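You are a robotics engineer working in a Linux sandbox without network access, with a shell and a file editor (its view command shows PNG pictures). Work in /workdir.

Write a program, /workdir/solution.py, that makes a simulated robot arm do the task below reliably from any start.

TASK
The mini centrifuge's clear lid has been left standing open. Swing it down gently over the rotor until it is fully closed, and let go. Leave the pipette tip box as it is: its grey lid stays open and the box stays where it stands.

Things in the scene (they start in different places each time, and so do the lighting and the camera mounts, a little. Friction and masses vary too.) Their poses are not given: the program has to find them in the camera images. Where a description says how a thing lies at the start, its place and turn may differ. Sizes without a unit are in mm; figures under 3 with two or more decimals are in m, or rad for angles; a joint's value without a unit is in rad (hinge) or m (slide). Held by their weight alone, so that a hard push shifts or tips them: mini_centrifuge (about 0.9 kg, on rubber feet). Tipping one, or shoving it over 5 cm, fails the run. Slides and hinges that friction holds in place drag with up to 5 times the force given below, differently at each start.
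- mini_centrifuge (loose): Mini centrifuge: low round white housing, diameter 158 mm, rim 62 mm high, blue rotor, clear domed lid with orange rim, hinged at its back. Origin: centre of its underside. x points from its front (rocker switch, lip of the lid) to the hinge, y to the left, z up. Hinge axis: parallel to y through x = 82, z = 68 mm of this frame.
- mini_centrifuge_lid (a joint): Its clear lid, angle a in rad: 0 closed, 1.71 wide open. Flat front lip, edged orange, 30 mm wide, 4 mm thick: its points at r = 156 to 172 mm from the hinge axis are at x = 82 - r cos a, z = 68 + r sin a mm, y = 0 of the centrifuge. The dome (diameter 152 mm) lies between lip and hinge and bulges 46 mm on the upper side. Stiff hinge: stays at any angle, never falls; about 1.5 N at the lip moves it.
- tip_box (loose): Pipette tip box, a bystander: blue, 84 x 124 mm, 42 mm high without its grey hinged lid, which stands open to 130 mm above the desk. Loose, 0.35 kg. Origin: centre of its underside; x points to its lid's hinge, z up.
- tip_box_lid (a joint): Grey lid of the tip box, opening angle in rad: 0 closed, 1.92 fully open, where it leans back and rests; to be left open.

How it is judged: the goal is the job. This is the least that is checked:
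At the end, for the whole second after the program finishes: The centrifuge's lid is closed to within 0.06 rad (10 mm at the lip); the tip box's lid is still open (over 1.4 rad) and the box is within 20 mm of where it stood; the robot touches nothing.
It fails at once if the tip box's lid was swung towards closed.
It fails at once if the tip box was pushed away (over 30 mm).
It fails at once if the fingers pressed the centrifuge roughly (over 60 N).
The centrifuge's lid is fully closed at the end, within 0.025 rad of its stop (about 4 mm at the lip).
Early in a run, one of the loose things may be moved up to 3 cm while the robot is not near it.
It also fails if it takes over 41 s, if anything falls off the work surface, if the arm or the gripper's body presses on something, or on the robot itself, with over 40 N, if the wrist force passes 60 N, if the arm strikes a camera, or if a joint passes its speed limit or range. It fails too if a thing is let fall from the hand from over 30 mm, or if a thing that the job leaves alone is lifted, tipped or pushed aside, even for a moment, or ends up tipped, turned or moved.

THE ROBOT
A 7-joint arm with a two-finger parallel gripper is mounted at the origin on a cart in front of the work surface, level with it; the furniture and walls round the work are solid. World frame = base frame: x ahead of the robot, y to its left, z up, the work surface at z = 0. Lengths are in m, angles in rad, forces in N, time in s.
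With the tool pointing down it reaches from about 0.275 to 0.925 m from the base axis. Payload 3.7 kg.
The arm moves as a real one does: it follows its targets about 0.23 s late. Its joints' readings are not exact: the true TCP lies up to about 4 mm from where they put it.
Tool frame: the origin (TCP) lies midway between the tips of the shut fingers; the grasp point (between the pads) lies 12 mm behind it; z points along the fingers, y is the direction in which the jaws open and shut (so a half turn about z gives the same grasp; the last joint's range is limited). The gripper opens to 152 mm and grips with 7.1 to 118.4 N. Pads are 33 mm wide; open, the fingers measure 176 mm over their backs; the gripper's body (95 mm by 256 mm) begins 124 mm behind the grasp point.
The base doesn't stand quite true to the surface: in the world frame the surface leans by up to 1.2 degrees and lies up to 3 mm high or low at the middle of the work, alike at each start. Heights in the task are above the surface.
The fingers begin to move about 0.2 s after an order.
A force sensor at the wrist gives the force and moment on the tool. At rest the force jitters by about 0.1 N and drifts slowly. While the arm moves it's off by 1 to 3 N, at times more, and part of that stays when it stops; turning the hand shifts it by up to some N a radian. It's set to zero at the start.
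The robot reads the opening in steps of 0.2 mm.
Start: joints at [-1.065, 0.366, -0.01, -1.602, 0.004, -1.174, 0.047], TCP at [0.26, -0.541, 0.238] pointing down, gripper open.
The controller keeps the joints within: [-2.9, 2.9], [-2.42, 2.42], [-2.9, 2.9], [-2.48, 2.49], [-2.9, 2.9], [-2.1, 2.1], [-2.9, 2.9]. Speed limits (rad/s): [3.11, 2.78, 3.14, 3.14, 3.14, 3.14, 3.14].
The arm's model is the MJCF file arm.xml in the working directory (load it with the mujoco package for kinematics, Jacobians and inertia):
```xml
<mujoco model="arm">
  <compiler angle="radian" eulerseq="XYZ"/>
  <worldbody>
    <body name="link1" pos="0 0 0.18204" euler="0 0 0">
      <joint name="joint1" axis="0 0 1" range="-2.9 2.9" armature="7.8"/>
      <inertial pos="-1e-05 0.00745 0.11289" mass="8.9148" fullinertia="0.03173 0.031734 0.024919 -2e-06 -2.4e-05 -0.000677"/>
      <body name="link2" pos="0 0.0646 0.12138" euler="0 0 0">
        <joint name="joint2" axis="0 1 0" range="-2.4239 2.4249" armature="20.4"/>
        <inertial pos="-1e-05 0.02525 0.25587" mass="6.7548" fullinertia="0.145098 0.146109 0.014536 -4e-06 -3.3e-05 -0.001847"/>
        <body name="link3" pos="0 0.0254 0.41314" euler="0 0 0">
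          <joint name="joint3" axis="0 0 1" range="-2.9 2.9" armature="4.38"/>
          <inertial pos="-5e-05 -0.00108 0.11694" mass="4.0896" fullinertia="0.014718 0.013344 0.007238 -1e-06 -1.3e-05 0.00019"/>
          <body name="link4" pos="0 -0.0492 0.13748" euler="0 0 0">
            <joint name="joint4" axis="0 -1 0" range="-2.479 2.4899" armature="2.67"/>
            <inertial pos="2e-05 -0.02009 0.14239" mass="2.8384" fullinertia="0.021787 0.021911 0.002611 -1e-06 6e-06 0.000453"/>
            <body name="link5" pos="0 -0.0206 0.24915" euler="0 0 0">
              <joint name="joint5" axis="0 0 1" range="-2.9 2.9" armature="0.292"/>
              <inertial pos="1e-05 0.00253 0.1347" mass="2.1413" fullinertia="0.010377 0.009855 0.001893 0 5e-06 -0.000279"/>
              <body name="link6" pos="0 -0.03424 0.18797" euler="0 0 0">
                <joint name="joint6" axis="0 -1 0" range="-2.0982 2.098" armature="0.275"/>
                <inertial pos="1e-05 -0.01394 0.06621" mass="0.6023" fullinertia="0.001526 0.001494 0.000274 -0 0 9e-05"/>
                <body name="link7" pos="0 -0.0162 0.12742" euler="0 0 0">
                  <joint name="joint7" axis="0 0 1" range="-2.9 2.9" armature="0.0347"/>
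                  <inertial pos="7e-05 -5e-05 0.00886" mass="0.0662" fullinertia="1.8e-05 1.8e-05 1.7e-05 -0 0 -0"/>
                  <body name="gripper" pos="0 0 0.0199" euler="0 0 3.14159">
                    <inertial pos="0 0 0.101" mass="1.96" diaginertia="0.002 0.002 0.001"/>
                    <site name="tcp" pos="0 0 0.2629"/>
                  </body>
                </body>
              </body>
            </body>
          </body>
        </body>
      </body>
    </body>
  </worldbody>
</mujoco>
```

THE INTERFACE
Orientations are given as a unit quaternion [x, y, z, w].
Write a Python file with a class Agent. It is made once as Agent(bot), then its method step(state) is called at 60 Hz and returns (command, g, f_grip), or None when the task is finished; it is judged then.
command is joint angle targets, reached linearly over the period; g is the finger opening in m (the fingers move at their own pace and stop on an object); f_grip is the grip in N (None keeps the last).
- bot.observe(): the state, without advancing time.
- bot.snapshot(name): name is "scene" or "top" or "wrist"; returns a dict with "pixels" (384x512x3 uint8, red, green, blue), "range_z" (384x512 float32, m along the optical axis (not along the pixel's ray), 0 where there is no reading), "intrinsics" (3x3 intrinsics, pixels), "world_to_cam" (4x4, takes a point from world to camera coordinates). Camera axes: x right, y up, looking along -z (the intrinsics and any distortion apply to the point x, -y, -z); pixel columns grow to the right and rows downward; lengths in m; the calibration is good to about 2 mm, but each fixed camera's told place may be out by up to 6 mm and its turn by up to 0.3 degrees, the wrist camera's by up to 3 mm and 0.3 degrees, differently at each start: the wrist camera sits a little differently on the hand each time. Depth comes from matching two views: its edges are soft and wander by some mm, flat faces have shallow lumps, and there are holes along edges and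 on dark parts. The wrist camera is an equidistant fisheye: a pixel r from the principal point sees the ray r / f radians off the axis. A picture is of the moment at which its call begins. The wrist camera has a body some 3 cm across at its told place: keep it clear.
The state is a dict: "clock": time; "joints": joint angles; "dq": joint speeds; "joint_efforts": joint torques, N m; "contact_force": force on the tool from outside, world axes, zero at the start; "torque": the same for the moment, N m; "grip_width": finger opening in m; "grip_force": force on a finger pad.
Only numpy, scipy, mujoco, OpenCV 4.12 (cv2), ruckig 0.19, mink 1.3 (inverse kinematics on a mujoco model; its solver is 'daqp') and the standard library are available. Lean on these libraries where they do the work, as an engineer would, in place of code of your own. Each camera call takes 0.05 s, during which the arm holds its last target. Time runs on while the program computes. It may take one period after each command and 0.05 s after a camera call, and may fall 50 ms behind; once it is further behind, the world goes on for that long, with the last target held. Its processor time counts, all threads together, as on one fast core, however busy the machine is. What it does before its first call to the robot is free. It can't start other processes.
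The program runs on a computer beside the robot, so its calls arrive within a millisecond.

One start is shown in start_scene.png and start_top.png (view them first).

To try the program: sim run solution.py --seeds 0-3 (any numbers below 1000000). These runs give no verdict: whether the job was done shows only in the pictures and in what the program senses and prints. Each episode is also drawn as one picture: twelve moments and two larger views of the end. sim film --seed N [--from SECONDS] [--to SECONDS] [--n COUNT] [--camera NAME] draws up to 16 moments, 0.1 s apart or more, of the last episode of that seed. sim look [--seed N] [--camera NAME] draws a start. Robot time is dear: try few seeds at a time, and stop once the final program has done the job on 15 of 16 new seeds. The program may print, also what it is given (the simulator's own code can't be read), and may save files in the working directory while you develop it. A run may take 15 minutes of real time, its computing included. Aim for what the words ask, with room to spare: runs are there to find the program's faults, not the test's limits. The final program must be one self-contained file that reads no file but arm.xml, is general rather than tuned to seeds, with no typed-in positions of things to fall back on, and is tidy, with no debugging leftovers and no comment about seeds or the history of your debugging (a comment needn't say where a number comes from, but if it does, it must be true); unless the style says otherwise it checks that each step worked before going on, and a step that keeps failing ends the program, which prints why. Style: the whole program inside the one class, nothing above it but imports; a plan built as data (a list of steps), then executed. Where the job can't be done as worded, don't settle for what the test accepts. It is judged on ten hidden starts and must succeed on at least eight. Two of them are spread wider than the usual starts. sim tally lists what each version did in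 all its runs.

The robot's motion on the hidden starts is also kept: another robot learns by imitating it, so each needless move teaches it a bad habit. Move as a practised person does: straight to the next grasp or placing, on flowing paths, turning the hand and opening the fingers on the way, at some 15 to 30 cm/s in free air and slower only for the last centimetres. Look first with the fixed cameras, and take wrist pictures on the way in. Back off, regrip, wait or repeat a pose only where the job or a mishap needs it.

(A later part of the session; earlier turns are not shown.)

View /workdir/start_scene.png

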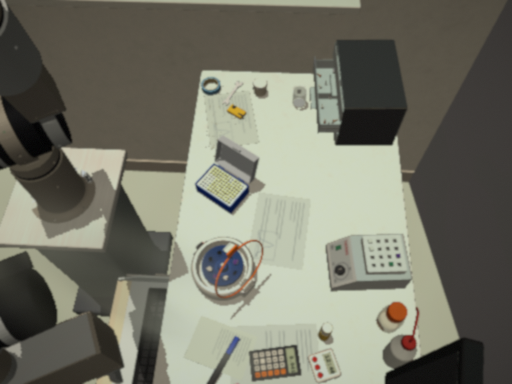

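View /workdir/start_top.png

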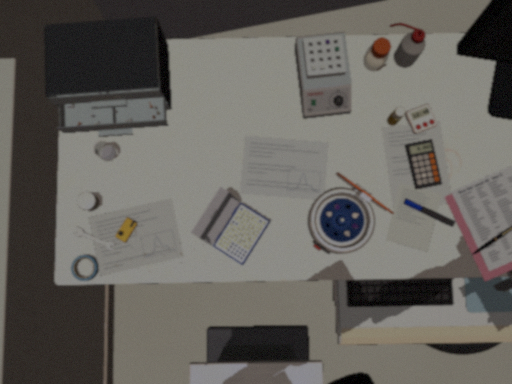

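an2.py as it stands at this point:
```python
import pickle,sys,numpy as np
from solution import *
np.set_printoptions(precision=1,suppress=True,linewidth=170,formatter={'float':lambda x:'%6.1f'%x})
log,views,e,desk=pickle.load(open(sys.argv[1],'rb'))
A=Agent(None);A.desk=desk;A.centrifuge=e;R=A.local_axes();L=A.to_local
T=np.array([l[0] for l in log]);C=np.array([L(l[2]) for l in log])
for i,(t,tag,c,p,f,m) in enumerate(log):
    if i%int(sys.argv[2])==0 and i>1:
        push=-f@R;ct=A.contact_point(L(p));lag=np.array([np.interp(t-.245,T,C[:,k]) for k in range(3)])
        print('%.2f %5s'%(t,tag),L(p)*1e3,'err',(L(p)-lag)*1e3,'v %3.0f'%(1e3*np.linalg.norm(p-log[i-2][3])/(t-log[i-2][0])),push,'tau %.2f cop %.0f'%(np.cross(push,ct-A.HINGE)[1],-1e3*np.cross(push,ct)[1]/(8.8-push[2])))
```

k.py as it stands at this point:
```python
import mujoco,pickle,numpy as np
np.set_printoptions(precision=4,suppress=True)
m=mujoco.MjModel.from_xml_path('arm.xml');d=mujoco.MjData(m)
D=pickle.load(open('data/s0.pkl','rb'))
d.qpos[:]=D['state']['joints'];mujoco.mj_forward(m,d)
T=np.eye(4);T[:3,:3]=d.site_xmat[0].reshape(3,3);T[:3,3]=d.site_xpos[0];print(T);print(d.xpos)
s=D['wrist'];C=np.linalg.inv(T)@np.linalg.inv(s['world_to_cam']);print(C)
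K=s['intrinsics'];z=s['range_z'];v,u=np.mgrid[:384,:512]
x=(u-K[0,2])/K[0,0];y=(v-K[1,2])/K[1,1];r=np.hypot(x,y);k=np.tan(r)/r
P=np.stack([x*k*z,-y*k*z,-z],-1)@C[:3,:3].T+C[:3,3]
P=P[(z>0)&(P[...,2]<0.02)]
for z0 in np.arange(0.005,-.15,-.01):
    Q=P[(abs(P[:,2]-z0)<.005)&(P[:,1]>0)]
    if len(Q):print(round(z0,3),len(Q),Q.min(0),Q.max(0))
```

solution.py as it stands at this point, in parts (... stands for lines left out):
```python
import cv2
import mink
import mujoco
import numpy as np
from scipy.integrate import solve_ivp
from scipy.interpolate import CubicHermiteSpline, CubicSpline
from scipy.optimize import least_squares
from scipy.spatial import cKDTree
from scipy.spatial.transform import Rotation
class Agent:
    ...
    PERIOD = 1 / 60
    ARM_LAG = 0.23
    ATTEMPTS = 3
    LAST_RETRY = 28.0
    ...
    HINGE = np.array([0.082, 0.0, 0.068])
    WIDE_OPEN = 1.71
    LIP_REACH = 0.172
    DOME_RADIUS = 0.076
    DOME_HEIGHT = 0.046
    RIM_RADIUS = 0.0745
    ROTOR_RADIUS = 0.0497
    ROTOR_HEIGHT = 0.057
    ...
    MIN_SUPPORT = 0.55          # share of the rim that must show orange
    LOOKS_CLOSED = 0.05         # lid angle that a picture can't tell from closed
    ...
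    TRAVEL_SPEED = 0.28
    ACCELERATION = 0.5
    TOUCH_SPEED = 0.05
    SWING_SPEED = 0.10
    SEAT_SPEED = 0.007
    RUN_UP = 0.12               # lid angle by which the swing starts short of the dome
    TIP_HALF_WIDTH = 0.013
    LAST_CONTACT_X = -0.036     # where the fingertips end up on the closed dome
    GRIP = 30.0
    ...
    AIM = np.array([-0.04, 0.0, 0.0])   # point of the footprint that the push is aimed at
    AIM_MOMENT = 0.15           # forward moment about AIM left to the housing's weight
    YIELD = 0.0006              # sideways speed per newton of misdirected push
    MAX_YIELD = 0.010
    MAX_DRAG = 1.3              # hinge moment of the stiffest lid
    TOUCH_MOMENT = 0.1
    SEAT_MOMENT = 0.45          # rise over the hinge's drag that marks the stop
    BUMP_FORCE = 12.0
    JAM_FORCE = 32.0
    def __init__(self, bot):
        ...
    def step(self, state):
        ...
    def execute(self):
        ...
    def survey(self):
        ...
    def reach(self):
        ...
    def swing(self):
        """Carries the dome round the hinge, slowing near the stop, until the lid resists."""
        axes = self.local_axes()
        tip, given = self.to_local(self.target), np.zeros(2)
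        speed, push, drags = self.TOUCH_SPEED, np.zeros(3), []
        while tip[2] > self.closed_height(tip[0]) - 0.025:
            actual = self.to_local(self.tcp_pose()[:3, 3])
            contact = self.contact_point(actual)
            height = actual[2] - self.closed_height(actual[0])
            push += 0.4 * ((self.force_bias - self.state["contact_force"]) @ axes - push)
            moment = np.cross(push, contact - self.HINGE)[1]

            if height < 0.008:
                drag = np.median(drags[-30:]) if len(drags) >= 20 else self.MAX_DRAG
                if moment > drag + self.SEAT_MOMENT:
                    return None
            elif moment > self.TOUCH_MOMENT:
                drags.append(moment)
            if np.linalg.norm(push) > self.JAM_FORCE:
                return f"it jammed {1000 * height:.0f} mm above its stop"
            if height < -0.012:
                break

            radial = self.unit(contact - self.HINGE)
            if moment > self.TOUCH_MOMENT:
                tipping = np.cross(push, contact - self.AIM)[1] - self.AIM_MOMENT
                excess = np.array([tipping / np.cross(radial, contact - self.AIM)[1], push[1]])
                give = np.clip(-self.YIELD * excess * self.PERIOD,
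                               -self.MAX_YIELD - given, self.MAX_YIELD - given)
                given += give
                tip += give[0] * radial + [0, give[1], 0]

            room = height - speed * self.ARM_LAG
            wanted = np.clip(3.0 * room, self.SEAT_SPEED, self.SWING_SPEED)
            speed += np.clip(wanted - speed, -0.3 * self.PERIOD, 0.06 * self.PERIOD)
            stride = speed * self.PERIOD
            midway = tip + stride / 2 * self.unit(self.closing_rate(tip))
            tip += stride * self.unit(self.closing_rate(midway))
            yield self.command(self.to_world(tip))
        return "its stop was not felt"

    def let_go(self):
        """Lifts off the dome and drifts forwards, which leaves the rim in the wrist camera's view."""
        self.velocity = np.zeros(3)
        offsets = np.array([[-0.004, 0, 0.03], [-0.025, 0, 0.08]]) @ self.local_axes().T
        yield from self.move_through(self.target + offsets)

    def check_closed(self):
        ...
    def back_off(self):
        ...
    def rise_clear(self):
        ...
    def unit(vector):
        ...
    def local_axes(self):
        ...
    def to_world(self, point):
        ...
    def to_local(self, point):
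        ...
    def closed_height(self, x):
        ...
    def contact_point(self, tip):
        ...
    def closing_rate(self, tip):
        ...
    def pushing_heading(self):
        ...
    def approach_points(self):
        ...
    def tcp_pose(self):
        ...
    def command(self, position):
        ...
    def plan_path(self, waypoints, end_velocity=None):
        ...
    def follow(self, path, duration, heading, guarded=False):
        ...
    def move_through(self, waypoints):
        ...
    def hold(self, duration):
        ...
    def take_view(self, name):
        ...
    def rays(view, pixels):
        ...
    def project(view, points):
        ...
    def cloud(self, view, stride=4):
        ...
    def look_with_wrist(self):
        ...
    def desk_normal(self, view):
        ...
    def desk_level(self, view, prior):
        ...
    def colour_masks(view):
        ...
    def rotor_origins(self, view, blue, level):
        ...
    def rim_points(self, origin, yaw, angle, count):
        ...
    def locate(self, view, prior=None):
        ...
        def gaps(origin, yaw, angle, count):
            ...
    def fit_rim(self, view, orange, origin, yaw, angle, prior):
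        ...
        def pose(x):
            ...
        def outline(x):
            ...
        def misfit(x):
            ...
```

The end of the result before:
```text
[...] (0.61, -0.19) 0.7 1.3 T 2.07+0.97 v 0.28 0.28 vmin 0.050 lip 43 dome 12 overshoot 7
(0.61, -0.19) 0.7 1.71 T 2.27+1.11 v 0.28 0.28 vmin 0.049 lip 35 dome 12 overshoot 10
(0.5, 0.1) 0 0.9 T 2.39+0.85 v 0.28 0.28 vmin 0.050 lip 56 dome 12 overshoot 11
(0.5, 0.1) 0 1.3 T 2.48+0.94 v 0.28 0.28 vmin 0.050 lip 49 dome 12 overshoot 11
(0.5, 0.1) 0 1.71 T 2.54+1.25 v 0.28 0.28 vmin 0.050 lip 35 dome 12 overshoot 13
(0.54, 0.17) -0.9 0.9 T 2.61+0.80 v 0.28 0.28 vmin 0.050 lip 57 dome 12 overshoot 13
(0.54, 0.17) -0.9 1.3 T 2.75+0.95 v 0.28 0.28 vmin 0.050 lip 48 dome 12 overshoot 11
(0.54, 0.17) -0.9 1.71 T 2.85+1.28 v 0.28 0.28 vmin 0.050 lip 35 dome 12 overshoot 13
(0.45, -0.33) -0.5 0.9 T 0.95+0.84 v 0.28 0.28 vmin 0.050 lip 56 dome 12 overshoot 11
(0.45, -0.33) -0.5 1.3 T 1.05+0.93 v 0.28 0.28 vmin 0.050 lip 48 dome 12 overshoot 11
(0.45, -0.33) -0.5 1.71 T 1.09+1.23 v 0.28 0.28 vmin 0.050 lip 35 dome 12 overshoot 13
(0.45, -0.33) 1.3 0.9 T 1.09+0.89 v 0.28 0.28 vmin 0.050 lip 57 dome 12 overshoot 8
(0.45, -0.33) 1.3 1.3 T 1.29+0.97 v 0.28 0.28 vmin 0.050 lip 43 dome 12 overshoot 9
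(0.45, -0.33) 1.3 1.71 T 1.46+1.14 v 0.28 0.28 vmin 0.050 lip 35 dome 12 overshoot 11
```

```bash
cd /workdir; cat solution.py dev_tail.py > dev.py; sim run dev.py --seeds 1-3 | tee out.txt; python an2.py $(grep -o 'data/r_.*pkl' out.txt | tail -1) 5
```

```text
seed 1: ran (8.83 s)
  peaks (forces smoothed over 0.04 s; joint_speed as a share of its limit): {'wrist_N': 23.03, 'joint_speed': 0.27}
  printed:
    t=0.00 [ 608.3 -186.9   -6.6] yaw 0.653 a 1.085 sup 1.00 cpu 0.039 grip 0.152
    t=0.00 [ 614.7 -192.9   -2.9] yaw 0.667 a 1.090 sup 1.00 cpu 0.028 grip 0.152
    t=2.05 [ 6.115e+02 -1.951e+02 -1.000e-01] yaw 0.660 a 1.087 sup 1.00 cpu 0.031 grip 0.000
    seat [-50.9  -0.7 105.4] h -2.5 [-2.8  1.4 17.1] bias [0.5 2.4 0.6]
    t=7.48 [ 6.116e+02 -1.954e+02 -2.000e-01] yaw 0.667 a -0.002 sup 0.99 cpu 0.032 grip 0.000
    The lid is closed.
    data/r_608_186.pkl
seed 2: ran (9.0 s)
  peaks (forces smoothed over 0.04 s; joint_speed as a share of its limit): {'wrist_N': 14.02, 'joint_speed': 0.18}
  printed:
    t=0.00 [539.7 162.2   6. ] yaw -0.104 a 1.204 sup 0.92 cpu 0.037 grip 0.152
    t=0.00 [533.3 161.8   7.7] yaw -0.088 a 1.192 sup 1.00 cpu 0.034 grip 0.152
    t=2.77 [539.5 160.5   0. ] yaw -0.101 a 1.187 sup 1.00 cpu 0.028 grip 0.000
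    seat [-4.870e+01 -1.000e-01  1.091e+02] h 0.5 [ 1.7 -0.3  7.7] bias [0.4 0.4 0.3]
    t=7.65 [5.373e+02 1.586e+02 4.000e-01] yaw -0.077 a 0.010 sup 0.99 cpu 0.031 grip 0.000
    The lid is closed.
    data/r_539_162.pkl
seed 3: ran (9.35 s)
  peaks (forces smoothed over 0.04 s; joint_speed as a share of its limit): {'wrist_N': 17.36, 'joint_speed': 0.19}
  printed:
    t=0.00 [ 4.774e+02 -1.677e+02  4.000e-01] yaw 0.210 a 1.427 sup 1.00 cpu 0.037 grip 0.152
    t=0.00 [ 477.9 -164.4   -5.8] yaw 0.220 a 1.430 sup 1.00 cpu 0.025 grip 0.152
    t=1.88 [ 4.794e+02 -1.646e+02 -1.000e-01] yaw 0.200 a 1.432 sup 1.00 cpu 0.028 grip 0.000
    seat [-53.3   0.4 103.9] h -3.0 [ 1.1  0.7 10.1] bias [ 0.1  0.1 -0.5]
    t=8.00 [ 4.790e+02 -1.654e+02 -4.000e-01] yaw 0.198 a -0.007 sup 1.00 cpu 0.032 grip 0.000
    The lid is closed.
    data/r_477_167.pkl
seed 1 drawn, picture: /workdir/pics/film_12_1.png
seed 2 drawn, picture: /workdir/pics/film_12_2.png
seed 3 drawn, picture: /workdir/pics/film_12_3.png
3 run
0.18 reach [-286.6 -324.2  242.6] err [  -0.0   -0.0    0.0] v   1 [  -0.0    0.2   -0.0] tau 0.02 cop -2
0.27 reach [-286.5 -324.2  242.6] err [  -0.0   -0.1   -0.0] v   2 [   1.0   -0.1   -0.0] tau -0.17 cop 27
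0.35 reach [-284.8 -323.9  242.7] err [   1.6    0.1    0.0] v  26 [  -0.2    1.7    0.2] tau -0.03 cop 0
0.43 reach [-283.2 -321.3  242.6] err [   1.2    1.3   -0.1] v  43 [   1.4   -0.4    0.7] tau -0.49 cop 65
0.52 reach [-279.6 -317.6  242.8] err [  -0.0    1.3   -0.1] v  74 [   1.8    1.5    0.2] tau -0.38 cop 57
0.60 reach [-271.8 -311.6  243.2] err [   0.3    1.6    0.1] v 135 [   0.5   -0.7   -0.3] tau -0.00 cop 7
0.68 reach [-260.9 -303.7  243.8] err [   0.9    1.8    0.3] v 173 [   0.1   -0.2    0.2] tau -0.07 cop 7
0.77 reach [-247.6 -293.9  244.4] err [   1.3    1.8    0.4] v 210 [   0.8    0.3    1.3] tau -0.54 cop 66
0.85 reach [-231.8 -282.3  245.1] err [   1.4    1.5    0.6] v 244 [  -0.7   -2.3    0.9] tau -0.17 cop 5
0.93 reach [-214.4 -269.6  246.0] err [   0.7    0.5    0.7] v 264 [   0.3    0.5   -0.4] tau 0.07 cop -2
1.02 reach [-196.3 -256.3  247.1] err [   0.3   -0.1    0.8] v 271 [  -0.5   -1.0    0.1] tau 0.05 cop -11
1.10 reach [-177.9 -242.8  248.2] err [   0.3   -0.5    0.9] v 276 [  -0.9   -0.0    0.4] tau 0.07 cop -19
1.18 reach [-159.2 -229.5  249.5] err [   0.5   -1.1    1.0] v 276 [  -0.2    1.1    0.1] tau -0.00 cop -2
1.27 reach [-140.2 -216.5  251.0] err [   1.0   -2.0    1.1] v 277 [  -0.3   -0.0   -1.1] tau 0.28 cop -21
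1.35 reach [-120.9 -203.8  252.7] err [   1.9   -3.1    1.1] v 280 [   0.2    1.3   -2.5] tau 0.47 cop -22
1.43 reach [-102.7 -189.5  253.7] err [   1.6   -2.7    0.2] v 277 [  -1.3   -0.0   -1.4] tau 0.51 cop -48
1.52 reach [ -86.0 -173.7  254.0] err [  -0.2   -0.6   -1.6] v 275 [   1.0    0.8    0.7] tau -0.32 cop 40
1.60 reach [ -69.2 -158.4  255.2] err [  -1.8    1.0   -2.8] v 275 [   1.1    0.4   -1.5] tau 0.04 cop 14
1.68 reach [ -50.7 -144.9  258.9] err [  -1.8    0.8   -1.8] v 280 [  -1.9   -0.0   -0.6] tau 0.45 cop -56
1.77 reach [ -32.0 -131.5  263.9] err [  -1.5    0.5    0.3] v 282 [  -0.1    0.3   -0.7] tau 0.11 cop -7
1.85 reach [ -13.3 -118.1  269.4] err [  -1.3    0.3    2.5] v 284 [   0.7    1.2   -0.5] tau -0.09 cop 19
1.98 reach [  16.2  -96.7  275.9] err [  -1.3   -0.0    3.3] v 270 [  -2.0   -1.2   -0.4] tau 0.46 cop -61
2.07 reach [  31.2  -85.5  278.8] err [  -4.7   -2.2    2.3] v 217 [   1.5   -0.2   -0.3] tau -0.31 cop 48
2.15 reach [  46.0  -74.7  282.0] err [  -4.7   -2.2    2.1] v 229 [   1.0   -0.4   -0.6] tau -0.19 cop 33
2.23 reach [  62.2  -63.7  284.7] err [   0.2    0.9    2.5] v 238 [  -0.5    0.4   -1.0] tau 0.14 cop -10
2.32 reach [  77.9  -53.0  285.6] err [  -1.9   -0.5    1.1] v 222 [  -1.3    0.4    0.2] tau 0.28 cop -43
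2.40 reach [  91.7  -43.1  284.0] err [  -2.9   -0.9    0.3] v 198 [   0.2    0.4   -2.0] tau -0.03 cop 19
2.48 reach [ 103.2  -33.7  279.6] err [  -3.2   -0.2   -0.4] v 180 [  -0.2    0.6    0.0] tau 0.04 cop -6
2.57 reach [ 111.5  -24.8  271.7] err [  -4.2    1.3   -1.9] v 179 [   1.3   -0.5    0.2] tau -0.26 cop 39
2.65 reach [ 122.4  -18.8  262.2] err [  -0.7    0.7   -2.0] v 190 [  -0.8   -0.8    2.4] tau 0.22 cop -73
2.73 reach [ 131.6  -13.9  251.3] err [   2.8   -0.4   -0.3] v 180 [  -2.2   -0.1   -1.0] tau 0.36 cop -43
2.82 reach [ 133.8   -8.3  237.7] err [   1.6   -0.1    1.0] v 175 [  -0.4   -0.5    1.0] tau 0.11 cop -28
2.90 reach [ 132.9   -3.9  225.9] err [   0.1    0.6    1.5] v 140 [   0.4   -0.9    2.2] tau 0.02 cop -27
2.98   arc [ 130.1   -1.7  217.8] err [  -1.0    0.3    2.3] v  94 [   0.4   -0.2    0.5] tau -0.03 cop 2
3.07   arc [ 126.0   -0.7  211.8] err [  -1.6   -0.1    1.1] v  86 [   1.5    0.9   -0.4] tau -0.23 cop 39
3.15   arc [ 121.6    0.6  207.2] err [  -1.2    0.6   -2.2] v  72 [   0.9   -0.1    0.9] tau -0.10 cop 11
3.23   arc [ 117.5    1.8  206.2] err [  -0.8    1.8   -3.9] v  49 [   0.6    0.9    0.8] tau -0.07 cop 6
3.32   arc [ 113.7    3.1  207.8] err [   0.1    3.1   -2.9] v  53 [  -0.2   -0.0   -0.1] tau 0.02 cop -2
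3.40   arc [ 109.1    3.2  209.8] err [   0.5    3.2   -1.5] v  65 [   0.9    0.2    0.0] tau -0.12 cop 20
3.48   arc [ 103.4    2.5  211.2] err [   0.3    2.5   -0.5] v  73 [   0.1   -0.4   -0.6] tau -0.02 cop 8
3.57   arc [  98.4    1.3  212.2] err [   1.3    1.3    0.3] v  66 [  -3.4   -2.3   -4.2] tau 0.48 cop -29
3.65   arc [  91.6    0.7  212.3] err [   0.8    0.7    0.4] v  88 [  -3.9   -1.4   -4.0] tau 0.57 cop -40
3.73   arc [  84.0    0.4  211.7] err [  -0.0    0.4    0.2] v  93 [  -3.7   -2.1   -4.1] tau 0.58 cop -38
3.82   arc [  76.2    0.2  210.6] err [  -0.6    0.1   -0.2] v  95 [  -4.5   -2.3   -3.8] tau 0.72 cop -57
3.90   arc [  68.4    0.1  209.1] err [  -1.0   -0.1   -0.4] v  97 [  -3.5   -2.1   -3.5] tau 0.58 cop -43
3.98   arc [  60.4    0.1  207.2] err [  -1.1   -0.1   -0.6] v  99 [  -3.0   -1.4   -3.6] tau 0.54 cop -36
4.07   arc [  52.5    0.2  204.9] err [  -1.0   -0.2   -0.6] v  99 [  -2.8   -1.5   -3.9] tau 0.55 cop -33
4.15   arc [  44.6    0.3  202.1] err [  -0.9   -0.2   -0.6] v 100 [  -2.5   -1.7   -4.4] tau 0.56 cop -28
4.23   arc [  36.6    0.2  199.0] err [  -1.2   -0.4   -0.6] v 105 [  -2.4   -2.9   -5.7] tau 0.64 cop -23
4.32   arc [  28.7    0.2  195.4] err [  -1.6   -0.5   -0.6] v 103 [  -1.0   -2.8   -7.0] tau 0.60 cop -6
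4.40   arc [  21.2    0.3  191.4] err [  -1.8   -0.5   -0.6] v 103 [  -0.0   -2.4   -8.5] tau 0.63 cop 4
4.48   arc [  13.8    0.4  187.1] err [  -2.1   -0.5   -0.5] v 103 [   0.8   -2.7   -9.0] tau 0.63 cop 9
4.57   arc [   6.7    0.5  182.3] err [  -2.4   -0.5   -0.5] v 101 [   1.5   -2.4   -8.8] tau 0.61 cop 12
4.65   arc [  -0.1    0.6  177.3] err [  -2.5   -0.6   -0.6] v 101 [   1.8   -1.8   -8.3] tau 0.59 cop 13
4.73   arc [  -6.5    0.7  171.9] err [  -2.6   -0.6   -0.6] v 100 [   1.4   -1.5   -7.0] tau 0.55 cop 8
4.82   arc [ -12.6    0.8  166.2] err [  -2.6   -0.6   -0.6] v  99 [   1.5   -1.8   -6.2] tau 0.47 cop 9
4.90   arc [ -18.2    0.8  160.4] err [  -2.3   -0.7   -0.7] v  97 [   0.7   -1.8   -4.5] tau 0.38 cop 2
4.98   arc [ -23.4    0.7  154.6] err [  -1.7   -0.8   -0.5] v  92 [  -0.4   -1.5   -3.1] tau 0.34 cop -9
5.07   arc [ -27.8    0.6  149.3] err [  -0.9   -1.1    0.2] v  79 [  -2.5   -0.2   -3.5] tau 0.56 cop -36
5.15   arc [ -31.5    0.4  144.7] err [  -0.1   -1.3    1.0] v  68 [  -2.1   -0.6   -2.8] tau 0.44 cop -31
5.23   arc [ -34.7    0.3  140.6] err [   0.5   -1.5    2.0] v  59 [  -2.1   -0.0   -3.0] tau 0.46 cop -30
5.32   arc [ -37.3    0.2  137.1] err [   0.9   -1.6    3.2] v  50 [  -2.7   -0.4   -3.9] tau 0.61 cop -37
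5.40   arc [ -39.8    0.3  133.2] err [   0.8   -1.6    3.4] v  60 [  -1.7   -0.8   -4.4] tau 0.60 cop -27
5.48   arc [ -42.5    0.5  128.4] err [   0.2   -1.4    2.5] v  66 [   0.5    1.4   -5.0] tau 0.53 cop -6
5.57   arc [ -44.8    0.7  123.9] err [  -0.5   -1.3    1.5] v  58 [   1.1    2.8   -5.6] tau 0.58 cop -3
5.65   arc [ -46.7    0.7  120.2] err [  -0.9   -1.2    0.9] v  45 [   1.6    3.4   -5.6] tau 0.56 cop 1
5.73   arc [ -48.0    0.7  117.4] err [  -1.1   -1.2    0.8] v  32 [   1.8    3.0   -5.8] tau 0.59 cop 1
5.82   arc [ -48.9    0.7  115.4] err [  -1.0   -1.2    0.7] v  26 [   1.0    2.6   -4.9] tau 0.54 cop -5
5.90   arc [ -49.6    0.6  113.7] err [  -1.0   -1.1    0.6] v  20 [   1.7    1.3   -4.6] tau 0.46 cop 2
5.98   arc [ -50.2    0.6  112.4] err [  -0.9   -1.0    0.5] v  17 [   1.0    0.9   -4.9] tau 0.53 cop -5
6.07   arc [ -50.6    0.5  111.3] err [  -0.8   -0.9    0.4] v  13 [   0.7    0.5   -4.7] tau 0.53 cop -7
6.15   arc [ -51.0    0.5  110.5] err [  -0.7   -0.8    0.3] v  10 [   0.3   -0.2   -4.4] tau 0.52 cop -10
6.23   arc [ -51.2    0.5  109.8] err [  -0.6   -0.8    0.2] v   8 [   0.9    0.5   -4.8] tau 0.55 cop -7
6.32   arc [ -51.3    0.7  109.2] err [  -0.4   -0.5    0.1] v   7 [   1.4    2.0   -5.1] tau 0.55 cop -3
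6.40   arc [ -51.5    0.7  108.7] err [  -0.4   -0.5    0.1] v   7 [   1.2    2.0   -4.8] tau 0.53 cop -4
6.48   arc [ -51.7    0.7  108.1] err [  -0.3   -0.5    0.1] v   7 [   1.5    2.3   -5.2] tau 0.57 cop -3
6.57   arc [ -51.9    0.7  107.6] err [  -0.2   -0.5    0.0] v   7 [   1.2    1.9   -5.2] tau 0.58 cop -5
6.65   arc [ -52.1    0.7  107.1] err [  -0.1   -0.4    0.0] v   7 [   0.7    1.6   -5.0] tau 0.58 cop -9
6.73   arc [ -52.4    0.6  106.6] err [   0.0   -0.3   -0.0] v   7 [   0.4    1.5   -4.9] tau 0.58 cop -11
6.82   arc [ -52.6    0.6  106.0] err [   0.1   -0.2   -0.0] v   7 [   0.4    1.5   -4.7] tau 0.55 cop -11
6.90   arc [ -52.8    0.6  105.5] err [   0.2   -0.2   -0.0] v   7 [  -0.1    1.0   -4.1] tau 0.50 cop -13
6.98   arc [ -53.0    0.5  105.0] err [   0.2   -0.1   -0.0] v   7 [  -0.6    0.5   -4.1] tau 0.52 cop -17
7.07   arc [ -53.3    0.5  104.4] err [   0.3   -0.1   -0.0] v   7 [  -0.8    0.7   -4.4] tau 0.56 cop -20
7.15   arc [ -53.3    0.4  104.0] err [   0.4   -0.2    0.1] v   5 [  -1.5   -0.5   -8.7] tau 1.12 cop -29
7.23    up [ -53.3    0.3  103.7] err [   0.7   -0.2    0.3] v   3 [  -1.1   -1.6  -14.8] tau 1.85 cop -30
7.32    up [ -53.3    0.3  103.6] err [   0.8   -0.2    0.8] v   1 [  -0.9   -2.4  -17.0] tau 2.11 cop -30
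7.40    up [ -53.4    0.2  103.6] err [   1.0   -0.2    1.3] v   1 [  -1.2   -2.7  -17.0] tau 2.12 cop -31
7.48    up [ -53.7    0.3  103.7] err [   0.8   -0.1   -0.5] v  10 [  -5.7   -0.1  -12.6] tau 1.76 cop -52
7.57    up [ -58.8    2.7  105.9] err [  -3.8    2.3   -3.6] v  96 [  -0.8    1.0    1.3] tau -0.14 cop -3
7.65    up [ -63.6    4.5  113.7] err [  -7.7    4.1   -4.4] v 127 [   1.8   -0.1    1.7] tau -0.31 cop 40
7.73    up [ -64.6    3.5  127.0] err [  -6.8    3.1   -3.0] v 169 [  -0.1    0.9   -0.2] tau 0.03 cop -2
7.82    up [ -67.5    2.9  140.7] err [  -5.5    2.5   -4.1] v 166 [   1.1    1.1   -1.1] tau 0.07 cop 10
7.90    up [ -71.6    2.7  152.8] err [  -4.0    2.3   -6.0] v 147 [   1.7    0.6   -1.9] tau 0.12 cop 14
7.98    up [ -75.2    2.4  163.2] err [  -2.6    1.9   -6.1] v 125 [   1.9   -0.1   -1.0] tau -0.04 cop 26
```

```bash
cd /workdir; python an2.py data/r_608_186.pkl 5 | grep -v reach; echo; python an2.py data/r_539_162.pkl 4 | grep -v reach
```

View /workdir/pics/film_12_2.png

```text
3.07   arc [  79.3   -1.6  223.2] err [   0.5   -1.3    3.2] v 102 [   0.3   -0.2    1.3] tau -0.07 cop -3
3.15   arc [  76.4   -0.6  216.8] err [  -0.6   -0.5    3.3] v  75 [   0.3    0.4    0.9] tau -0.07 cop 2
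3.23   arc [  74.1    1.1  212.2] err [   1.0    1.1    1.8] v  64 [   0.1    0.4    1.2] tau -0.04 cop -8
3.32   arc [  71.1    2.6  207.9] err [   2.4    2.6   -1.7] v  69 [   0.2   -0.5    0.7] tau -0.04 cop -1
3.40   arc [  66.1    2.9  203.9] err [   1.9    2.9   -4.7] v  78 [   0.2    0.5    1.0] tau -0.06 cop -1
3.48   arc [  60.3    2.3  202.5] err [   1.1    2.3   -4.9] v  73 [  -1.2   -0.3    1.4] tau 0.11 cop -41
3.57   arc [  54.3    1.3  202.5] err [   0.5    1.3   -3.5] v  74 [  -0.1   -0.3    1.3] tau -0.04 cop -8
3.65   arc [  48.1    0.4  202.2] err [  -0.1    0.4   -2.0] v  77 [  -0.3    0.1    0.5] tau 0.01 cop -8
3.73   arc [  41.7   -0.1  200.9] err [  -0.6   -0.1   -1.1] v  80 [  -0.8    0.1    0.0] tau 0.10 cop -18
3.82   arc [  35.1   -0.3  198.5] err [  -0.9   -0.3   -0.8] v  85 [  -1.0    0.3    0.1] tau 0.12 cop -22
3.90   arc [  28.4   -0.4  195.4] err [  -1.1   -0.4   -0.8] v  89 [   0.3   -0.5   -0.4] tau -0.01 cop 7
3.98   arc [  21.7   -0.4  191.6] err [  -1.2   -0.4   -0.9] v  94 [   0.5   -0.6   -0.9] tau 0.01 cop 10
4.07   arc [  14.8   -0.4  187.4] err [  -1.2   -0.4   -0.9] v  97 [   0.1   -0.3   -2.1] tau 0.16 cop 2
4.15   arc [   8.0   -0.5  182.7] err [  -1.2   -0.5   -0.9] v 103 [   1.0    0.4   -2.4] tau 0.10 cop 15
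4.23   arc [   1.2   -0.5  177.5] err [  -1.5   -0.5   -0.9] v 102 [   1.1    0.5   -1.2] tau -0.01 cop 19
4.32   arc [  -5.0   -0.5  172.0] err [  -1.5   -0.5   -0.9] v 100 [   1.4    0.7   -1.9] tau 0.04 cop 19
4.40   arc [ -11.0   -0.5  166.3] err [  -1.3   -0.5   -0.9] v  98 [   1.5   -0.1   -2.6] tau 0.11 cop 18
4.48   arc [ -16.5   -0.6  160.7] err [  -1.0   -0.6   -0.5] v  92 [   0.1   -0.2   -0.5] tau 0.05 cop 0
4.57   arc [ -21.6   -0.8  155.5] err [  -0.6   -0.8    0.4] v  86 [  -0.6    0.6   -0.1] tau 0.06 cop -11
4.65   arc [ -26.4   -1.0  150.7] err [  -0.2   -1.0    1.7] v  78 [  -0.1    1.1   -0.1] tau 0.01 cop -1
4.73   arc [ -30.5   -1.2  146.5] err [   0.1   -1.2    3.1] v  68 [  -0.3    0.2   -0.4] tau 0.07 cop -6
4.82   arc [ -34.0   -1.5  142.5] err [   0.3   -1.4    4.3] v  64 [  -0.1   -0.1   -0.4] tau 0.04 cop -2
4.90   arc [ -37.3   -1.4  137.3] err [   0.1   -1.4    3.9] v  78 [   2.1    0.4   -1.7] tau 0.04 cop 23
4.98   arc [ -40.4   -1.2  131.7] err [  -0.4   -1.2    2.7] v  77 [   5.2    2.1   -3.2] tau 0.02 cop 49
5.07   arc [ -42.9   -1.0  126.5] err [  -0.7   -1.0    1.5] v  66 [   4.7    1.9   -1.9] tau -0.06 cop 50
5.15   arc [ -44.7   -0.8  122.2] err [  -0.8   -0.7    0.9] v  52 [   3.6    2.0   -2.0] tau 0.03 cop 35
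5.23   arc [ -46.1   -0.6  119.0] err [  -0.8   -0.6    0.6] v  39 [   2.5    1.0   -1.1] tau 0.00 cop 26
5.32   arc [ -47.1   -0.6  116.5] err [  -0.7   -0.5    0.5] v  29 [   3.2    1.4   -1.6] tau 0.03 cop 31
5.40   arc [ -47.8   -0.5  114.6] err [  -0.7   -0.5    0.4] v  22 [   3.3    1.7   -1.1] tau -0.02 cop 34
5.48   arc [ -48.3   -0.5  113.2] err [  -0.7   -0.5    0.4] v  17 [   3.1    1.4   -1.1] tau -0.01 cop 32
5.57   arc [ -48.7   -0.5  112.1] err [  -0.7   -0.5    0.3] v  13 [   2.2    1.6   -1.4] tau 0.06 cop 20
5.65   arc [ -49.1   -0.5  111.2] err [  -0.7   -0.5    0.3] v  10 [   3.0    1.3   -0.6] tau -0.06 cop 33
5.73   arc [ -49.3   -0.5  110.4] err [  -0.8   -0.5    0.3] v   9 [   2.9    1.1   -1.2] tau 0.02 cop 28
5.82   arc [ -49.6   -0.5  109.8] err [  -0.8   -0.5    0.2] v   7 [   3.0    1.5   -0.8] tau -0.04 cop 32
5.90   arc [ -49.8   -0.5  109.2] err [  -0.8   -0.5    0.1] v   7 [   2.9    1.1   -1.0] tau -0.01 cop 29
5.98   arc [ -50.0   -0.5  108.6] err [  -0.8   -0.5    0.1] v   7 [   3.5    1.1   -0.9] tau -0.04 cop 35
6.07   arc [ -50.2   -0.5  108.1] err [  -0.9   -0.5    0.1] v   7 [   2.6    1.5   -1.1] tau 0.03 cop 24
6.15   arc [ -50.4   -0.5  107.5] err [  -0.9   -0.5    0.1] v   7 [   2.6    1.2   -0.8] tau -0.01 cop 26
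6.23   arc [ -50.6   -0.5  106.9] err [  -0.9   -0.5    0.1] v   7 [   2.6    0.9   -0.7] tau -0.02 cop 26
6.32   arc [ -50.8   -0.5  106.4] err [  -0.9   -0.5    0.1] v   7 [   2.9    0.9   -0.5] tau -0.05 cop 31
6.40   arc [ -50.7   -0.5  105.9] err [  -0.6   -0.5    0.2] v   4 [   4.8    1.5   -5.9] tau 0.52 cop 20
6.48   arc [ -50.8   -0.6  105.7] err [  -0.5   -0.5    0.5] v   3 [   4.4    0.9   -9.4] tau 0.96 cop 6
6.57   arc [ -50.8   -0.6  105.5] err [  -0.4   -0.6    0.9] v   3 [   3.5   -0.4  -13.4] tau 1.47 cop -6
6.65    up [ -50.9   -0.7  105.4] err [  -0.1   -0.6    1.2] v   2 [   2.8   -1.4  -17.1] tau 1.94 cop -13
6.73    up [ -51.0   -0.8  105.2] err [   0.3   -0.6    1.5] v   2 [   2.4   -2.4  -21.0] tau 2.43 cop -18
6.82    up [ -51.0   -0.8  105.1] err [   0.7   -0.7    1.9] v   1 [   1.4   -2.9  -22.2] tau 2.61 cop -23
6.90    up [ -51.1   -0.8  105.1] err [   1.0   -0.7    2.1] v   1 [   0.7   -3.4  -22.2] tau 2.64 cop -25
6.98    up [ -51.2   -0.7  105.1] err [   1.0   -0.6   -0.4] v   7 [  -3.3    0.4  -19.5] tau 2.47 cop -39
7.07    up [ -53.6    2.2  106.7] err [  -0.8    2.3   -4.8] v  90 [   0.4    0.8    2.3] tau -0.30 cop 21
7.15    up [ -57.8    6.0  113.8] err [  -4.0    6.1   -7.0] v 126 [   0.0   -2.3    3.2] tau -0.40 cop 25
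7.23    up [ -60.0    4.5  128.4] err [  -3.9    4.6   -4.9] v 197 [   0.7    0.5    2.4] tau -0.36 cop 32
7.32    up [ -62.8    1.9  145.1] err [  -2.0    2.0   -3.4] v 203 [   1.4    0.8   -0.1] tau -0.09 cop 22
7.40    up [ -66.5    0.4  159.5] err [  -0.1    0.5   -2.2] v 167 [   1.1    0.6   -0.5] tau -0.03 cop 16
7.48    up [ -70.3   -0.2  169.9] err [   0.8   -0.1   -1.7] v 119 [   0.7    0.3   -1.0] tau 0.08 cop 5

3.75   arc [  96.6   -1.7  223.5] err [   0.7    1.9    3.7] v 104 [   0.2   -1.3    0.1] tau -0.02 cop 3
3.82   arc [  93.1   -0.5  218.7] err [  -0.1    0.9    3.6] v  89 [   0.6   -0.7   -0.9] tau -0.08 cop 20
3.88   arc [  89.2   -0.3  214.1] err [  -0.5    0.0    1.6] v  90 [   0.6   -0.5   -0.3] tau -0.09 cop 17
3.95   arc [  85.2   -0.6  209.9] err [  -0.4   -0.6   -1.7] v  85 [  -0.5   -0.0    1.1] tau 0.06 cop -24
4.02   arc [  81.2   -0.9  207.5] err [  -0.9   -0.9   -3.9] v  67 [  -0.1    0.1    1.9] tau -0.02 cop -21
4.08   arc [  78.0   -0.7  207.2] err [  -0.4   -0.7   -3.8] v  44 [  -3.2    1.0    0.1] tau 0.44 cop -76
4.15   arc [  74.4   -0.6  207.8] err [   0.1   -0.6   -2.6] v  58 [  -1.8    0.7   -0.6] tau 0.27 cop -37
4.22   arc [  70.2   -0.6  208.3] err [   0.1   -0.6   -1.5] v  65 [  -2.5    0.1   -0.8] tau 0.38 cop -50
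4.28   arc [  65.5   -0.5  208.1] err [  -0.1   -0.5   -0.8] v  71 [  -3.2   -0.2   -1.1] tau 0.48 cop -62
4.35   arc [  60.6   -0.5  207.3] err [  -0.2   -0.4   -0.4] v  76 [  -2.2    0.2   -0.5] tau 0.32 cop -47
4.42   arc [  55.5   -0.4  206.0] err [  -0.4   -0.4   -0.3] v  80 [  -1.7    0.7   -0.7] tau 0.26 cop -33
4.48   arc [  50.2   -0.4  204.2] err [  -0.5   -0.3   -0.5] v  84 [  -1.8   -0.2   -1.2] tau 0.30 cop -32
4.55   arc [  44.8   -0.4  202.2] err [  -0.6   -0.3   -0.6] v  88 [  -2.4   -0.1   -0.7] tau 0.36 cop -49
4.62   arc [  39.3   -0.4  199.8] err [  -0.7   -0.3   -0.7] v  91 [  -2.7    0.7   -1.6] tau 0.45 cop -48
4.68   arc [  33.6   -0.4  197.2] err [  -0.7   -0.3   -0.8] v  94 [  -2.1    0.6   -1.7] tau 0.38 cop -36
4.75   arc [  27.9   -0.3  194.2] err [  -0.6   -0.3   -0.8] v  97 [  -2.6   -0.0   -0.7] tau 0.38 cop -53
4.82   arc [  22.3   -0.3  190.9] err [  -0.5   -0.3   -0.8] v  98 [  -2.9   -1.0   -0.8] tau 0.41 cop -56
4.88   arc [  16.7   -0.4  187.3] err [  -0.4   -0.3   -0.8] v 101 [  -3.0    0.9   -1.8] tau 0.50 cop -53
4.95   arc [  10.7   -0.6  183.5] err [  -0.9   -0.5   -0.8] v 103 [   0.8   -0.8   -3.7] tau 0.22 cop 11
5.02   arc [   5.5   -0.5  179.5] err [  -0.8   -0.4   -0.8] v  98 [   1.4   -0.8   -4.1] tau 0.21 cop 18
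5.08   arc [   0.5   -0.5  175.1] err [  -0.8   -0.4   -0.8] v 100 [   0.8   -0.8   -3.5] tau 0.24 cop 8
5.15   arc [  -4.4   -0.4  170.6] err [  -0.7   -0.3   -0.8] v 100 [   1.4   -0.0   -3.9] tau 0.24 cop 14
5.22   arc [  -9.0   -0.4  166.0] err [  -0.5   -0.3   -0.9] v  98 [   0.2    0.0   -2.2] tau 0.20 cop -0
5.28   arc [ -13.4   -0.3  161.2] err [  -0.1   -0.3   -1.0] v  96 [  -0.9   -0.0   -2.0] tau 0.29 cop -17
5.35   arc [ -17.7   -0.3  156.5] err [   0.2   -0.3   -0.9] v  96 [  -1.0   -0.2   -1.3] tau 0.22 cop -18
5.42   arc [ -21.8   -0.3  151.9] err [   0.5   -0.3   -0.7] v  92 [  -0.4   -1.0   -1.7] tau 0.20 cop -9
5.48   arc [ -25.7   -0.3  147.5] err [   0.6   -0.3   -0.5] v  87 [  -0.7   -0.7   -1.2] tau 0.17 cop -13
5.55   arc [ -29.1   -0.4  143.5] err [   0.7   -0.4   -0.1] v  75 [  -0.9    0.1   -1.7] tau 0.23 cop -15
5.62   arc [ -31.9   -0.3  140.0] err [   0.8   -0.3    0.4] v  65 [  -1.3    0.3   -2.0] tau 0.30 cop -21
5.68   arc [ -34.3   -0.2  136.9] err [   1.0   -0.3    1.0] v  57 [  -1.9    0.7   -1.5] tau 0.28 cop -28
5.75   arc [ -36.4   -0.2  134.2] err [   1.1   -0.2    1.7] v  49 [  -1.5    0.9   -1.7] tau 0.28 cop -23
5.82   arc [ -38.1   -0.1  131.8] err [   1.2   -0.1    2.4] v  42 [  -1.3    0.7   -1.5] tau 0.24 cop -21
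5.88   arc [ -39.4   -0.0  129.7] err [   1.4   -0.1    3.2] v  36 [  -1.6    1.5   -1.9] tau 0.30 cop -24
5.95   arc [ -40.7    0.1  127.6] err [   1.5    0.0    3.6] v  39 [  -0.8    0.9   -1.9] tau 0.26 cop -15
6.02   arc [ -42.0   -0.0  124.8] err [   1.3   -0.0    3.2] v  49 [  -0.3    0.1   -2.3] tau 0.28 cop -9
6.08   arc [ -43.4   -0.2  121.8] err [   0.9   -0.1    2.4] v  50 [   0.9   -0.9   -2.8] tau 0.26 cop 2
6.15   arc [ -44.7   -0.3  119.0] err [   0.6   -0.2    1.6] v  44 [   0.9   -2.3   -2.7] tau 0.26 cop 2
6.22   arc [ -45.7   -0.3  116.6] err [   0.4   -0.2    1.0] v  36 [   0.8   -2.0   -2.7] tau 0.27 cop 0
6.28   arc [ -46.4   -0.3  114.7] err [   0.3   -0.2    0.7] v  28 [   0.9   -1.8   -2.4] tau 0.23 cop 2
6.35   arc [ -47.0   -0.3  113.3] err [   0.3   -0.2    0.5] v  21 [   0.8   -2.5   -2.6] tau 0.26 cop 1
6.42   arc [ -47.4   -0.3  112.3] err [   0.3   -0.3    0.4] v  16 [   0.6   -2.0   -2.4] tau 0.25 cop -1
6.48   arc [ -47.7   -0.3  111.5] err [   0.4   -0.3    0.4] v  12 [   0.6   -1.8   -2.4] tau 0.26 cop -2
6.55   arc [ -48.0   -0.3  110.9] err [   0.4   -0.4    0.3] v   9 [  -0.0   -1.3   -2.2] tau 0.26 cop -8
6.62   arc [ -48.2   -0.2  110.4] err [   0.4   -0.4    0.2] v   8 [   0.1   -0.8   -2.0] tau 0.23 cop -6
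6.68   arc [ -48.5   -0.2  109.9] err [   0.4   -0.5    0.2] v   8 [  -0.3   -0.8   -1.8] tau 0.23 cop -9
6.75   arc [ -48.7   -0.2  109.4] err [   0.4   -0.5    0.1] v   8 [  -1.2   -0.6   -2.8] tau 0.38 cop -20
6.82    up [ -48.7   -0.1  109.1] err [   0.7   -0.5    0.2] v   4 [  -1.7    0.3   -7.7] tau 0.97 cop -28
6.88    up [ -48.7   -0.0  109.0] err [   0.9   -0.4    0.5] v   3 [  -1.4    1.4  -11.6] tau 1.42 cop -28
6.95    up [ -48.7    0.0  108.9] err [   1.1   -0.4    0.8] v   1 [  -1.3    1.9  -13.5] tau 1.64 cop -28
7.02    up [ -48.7    0.0  108.9] err [   1.2   -0.4    1.2] v   1 [  -1.6    2.3  -13.7] tau 1.68 cop -30
7.08    up [ -48.7    0.1  108.9] err [   1.3   -0.4    1.0] v   1 [  -1.7    2.7  -13.5] tau 1.66 cop -30
7.15    up [ -49.3   -0.1  109.0] err [   1.0   -0.5   -1.1] v  15 [  -6.4   -0.9   -6.6] tau 1.05 cop -61
7.22    up [ -53.7   -1.9  110.8] err [  -3.1   -2.4   -3.9] v  86 [  -0.2   -0.2    2.0] tau -0.24 cop 9
7.28    up [ -58.1   -3.6  116.2] err [  -6.8   -4.1   -5.0] v 117 [   1.3    1.3    1.6] tau -0.27 cop 32
7.35    up [ -59.6   -3.3  126.4] err [  -7.0   -3.8   -3.6] v 168 [   1.5    0.0    1.7] tau -0.31 cop 39
7.42    up [ -60.4   -2.2  138.6] err [  -5.5   -2.6   -2.2] v 185 [  -0.6    0.7    0.1] tau 0.03 cop -9
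7.48    up [ -62.8   -1.6  149.9] err [  -4.0   -2.0   -3.1] v 171 [  -0.2    0.4   -0.0] tau 0.02 cop -4
7.55    up [ -66.0   -1.3  160.1] err [  -2.8   -1.7   -3.8] v 156 [   0.2    0.4   -0.6] tau 0.07 cop -0
7.62    up [ -68.7   -0.8  169.0] err [  -1.3   -1.3   -3.6] v 133 [   0.3    0.9   -1.3] tau 0.15 cop -2
```

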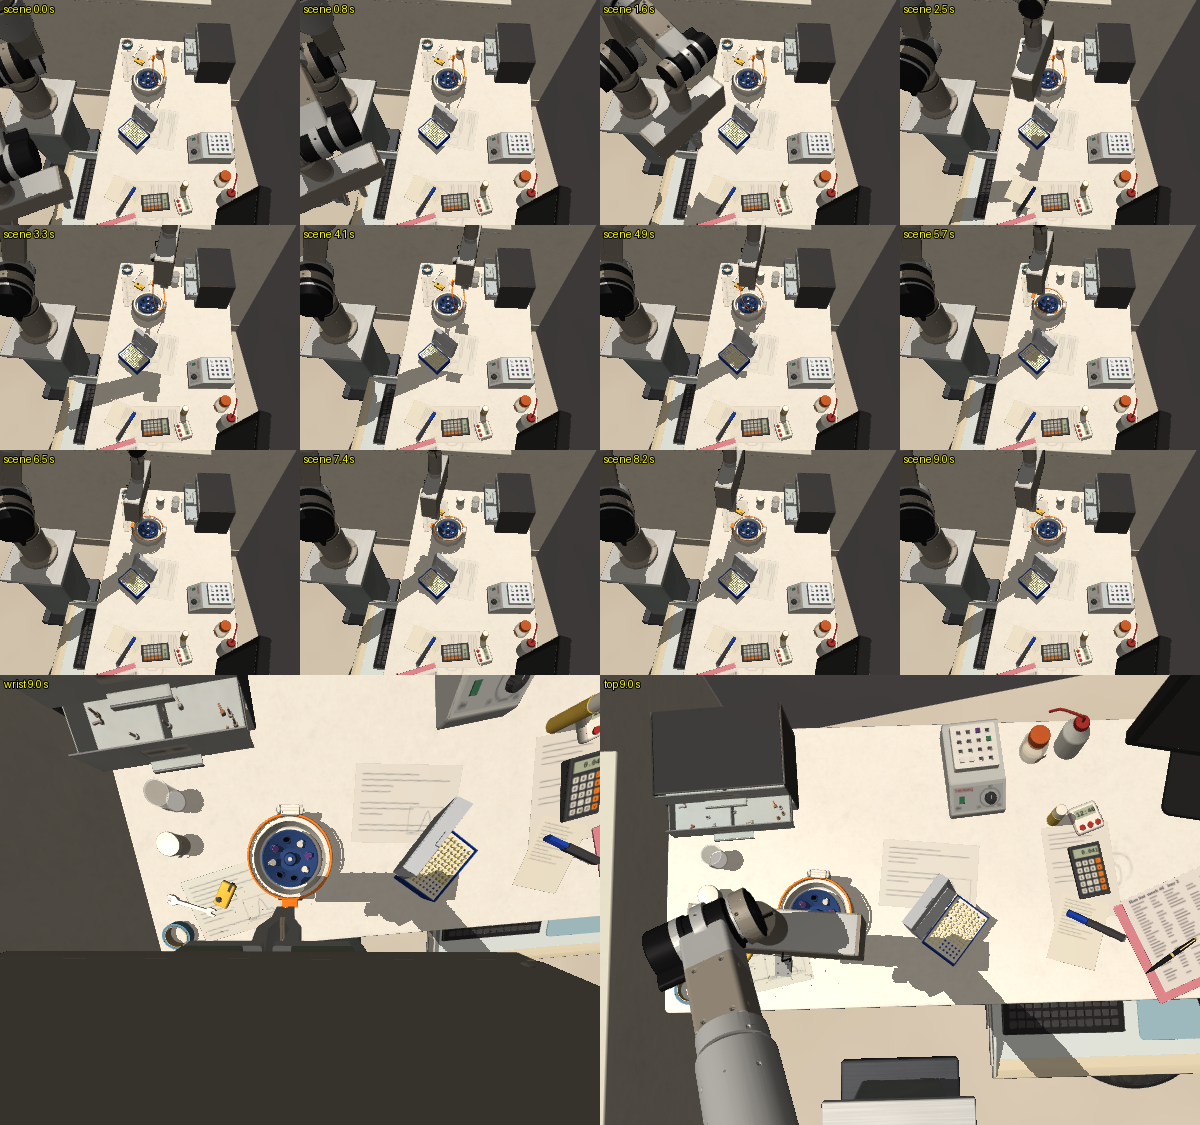

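```bash
cd /workdir; python - <<'E'
s=open('solution.py').read()
def rep(a,b):
    global s
    assert s.count(a)==1,a; s=s.replace(a,b)
rep("""        speed, push, drags = self.TOUCH_SPEED, np.zeros(3), []
""","""        speed, push, drags = self.TOUCH_SPEED, np.zeros(3), []
        touching_below = self.arc(max(self.centrifuge["angle"], 0))[2] - 0.006
""")
rep("            elif moment > self.TOUCH_MOMENT:\n","            elif actual[2] < touching_below:\n")
rep("[[-0.004, 0, 0.03], [-0.025, 0, 0.08]]","[[0, 0, 0.03], [-0.02, 0, 0.08]]")
open('solution.py','w').write(s)
E
cat > fault_tail.py <<'E'

Dev=Agent
class Agent(Dev):
    n=0;looks=0
    def survey(s):
        r=yield from super().survey()
        s.mode=0 if s.centrifuge['origin'][1]>0 else 1
        s.centrifuge=dict(s.centrifuge,origin=s.to_world([(-.035,.035)[s.mode],0,0]))
        return r
    def look_with_wrist(s):
        s.looks+=1; ok=super().look_with_wrist()
        return ok and not (s.mode==1 and s.looks==1)
    def swing(s):
        s.n+=1; g=super().swing()
        if s.n==1 and s.mode==0:
            for c in g:
                yield c
                if s.to_local(s.target)[2]<.118: return None
        return (yield from g)
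E
cat solution.py dev_tail.py > dev.py; cat dev.py fault_tail.py > fault.py; sim run fault.py --seeds 4-5
python - <<'E'
import pickle,numpy as np
from solution import *
D=pickle.load(open('data/s0.pkl','rb'))
class B:
    def snapshot(s,n):
        d=dict(D[n]);p=d['pixels'].copy()
        if s.k==0:p[:]=100
        else:p[...,0]=np.minimum(p[...,0],p[...,1])
        d['pixels']=p;return d
for k in (0,1):
    b=B();b.k=k;A=Agent(b)
    while A.step(D['state']) is not None:pass
E
```

```text
seed 4: ran (14.43 s)
  peaks (forces smoothed over 0.04 s; joint_speed as a share of its limit): {'wrist_N': 22.57, 'joint_speed': 0.21}
  printed:
    t=0.00 [590.4 100.1  -3. ] yaw -0.201 a 1.427 sup 0.97 cpu 0.034 grip 0.152
    t=0.00 [589.2  93.6  11.1] yaw -0.177 a 1.414 sup 0.93 cpu 0.020 grip 0.152
    t=2.63 [6.003e+02 9.750e+01 4.000e-01] yaw -0.192 a 1.416 sup 1.00 cpu 0.023 grip 0.000
    t=7.23 [5.996e+02 9.750e+01 2.000e-01] yaw -0.185 a 0.100 sup 0.94 cpu 0.024 grip 0.000
    Could not check the lid: it is still 0.10 rad open.
    t=8.88 [5.995e+02 9.750e+01 5.000e-01] yaw -0.185 a 0.079 sup 0.97 cpu 0.023 grip 0.000
    t=9.73 [5.998e+02 9.790e+01 3.000e-01] yaw -0.216 a 0.091 sup 0.95 cpu 0.030 grip 0.000
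    seat [-4.870e+01 -1.000e-01  1.088e+02] h 0.2 [ 0.1 -0.9 16.4] bias [ 0.9 -0.5 -0.1]
    t=13.08 [5.998e+02 9.710e+01 1.000e-01] yaw -0.212 a -0.012 sup 0.97 cpu 0.024 grip 0.000
    The lid is closed.
    data/r_590_100.pkl
seed 5: ran (10.22 s)
  peaks (forces smoothed over 0.04 s; joint_speed as a share of its limit): {'wrist_N': 20.41, 'joint_speed': 0.21}
  printed:
    t=0.00 [ 512.1 -287.2  -14.7] yaw -0.540 a 1.084 sup 1.00 cpu 0.030 grip 0.152
    t=0.00 [ 513.9 -287.4   -5.1] yaw -0.517 a 1.066 sup 1.00 cpu 0.024 grip 0.152
    t=1.40 [ 517.8 -291.1   -5.9] yaw -0.533 a 1.068 sup 1.00 cpu 0.024 grip 0.000
    Could not reach behind the lid: the wrist camera doesn't show the centrifuge.
    t=3.60 [ 516.7 -292.1   -5.9] yaw -0.545 a 1.079 sup 1.00 cpu 0.020 grip 0.000
    t=4.43 [ 516.6 -291.5   -6. ] yaw -0.547 a 1.077 sup 1.00 cpu 0.024 grip 0.000
    seat [-47.6  -1.  111.5] h 2.5 [-0.3  1.2 11.1] bias [ 0.2 -0.1 -0.2]
    t=8.87 [ 516.9 -291.3   -5.6] yaw -0.546 a 0.003 sup 0.94 cpu 0.032 grip 0.000
    The lid is closed.
    data/r_512_287.pkl
seed 4 drawn, picture: /workdir/pics/film_14_4.png
seed 5 drawn, picture: /workdir/pics/film_14_5.png
2 run
Could not find the centrifuge: neither fixed camera shows the rotor with the lid's rim.
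Giving up: neither fixed camera shows the rotor with the lid's rim.
Could not find the centrifuge: neither fixed camera shows the rotor with the lid's rim.
Giving up: neither fixed camera shows the rotor with the lid's rim.
```

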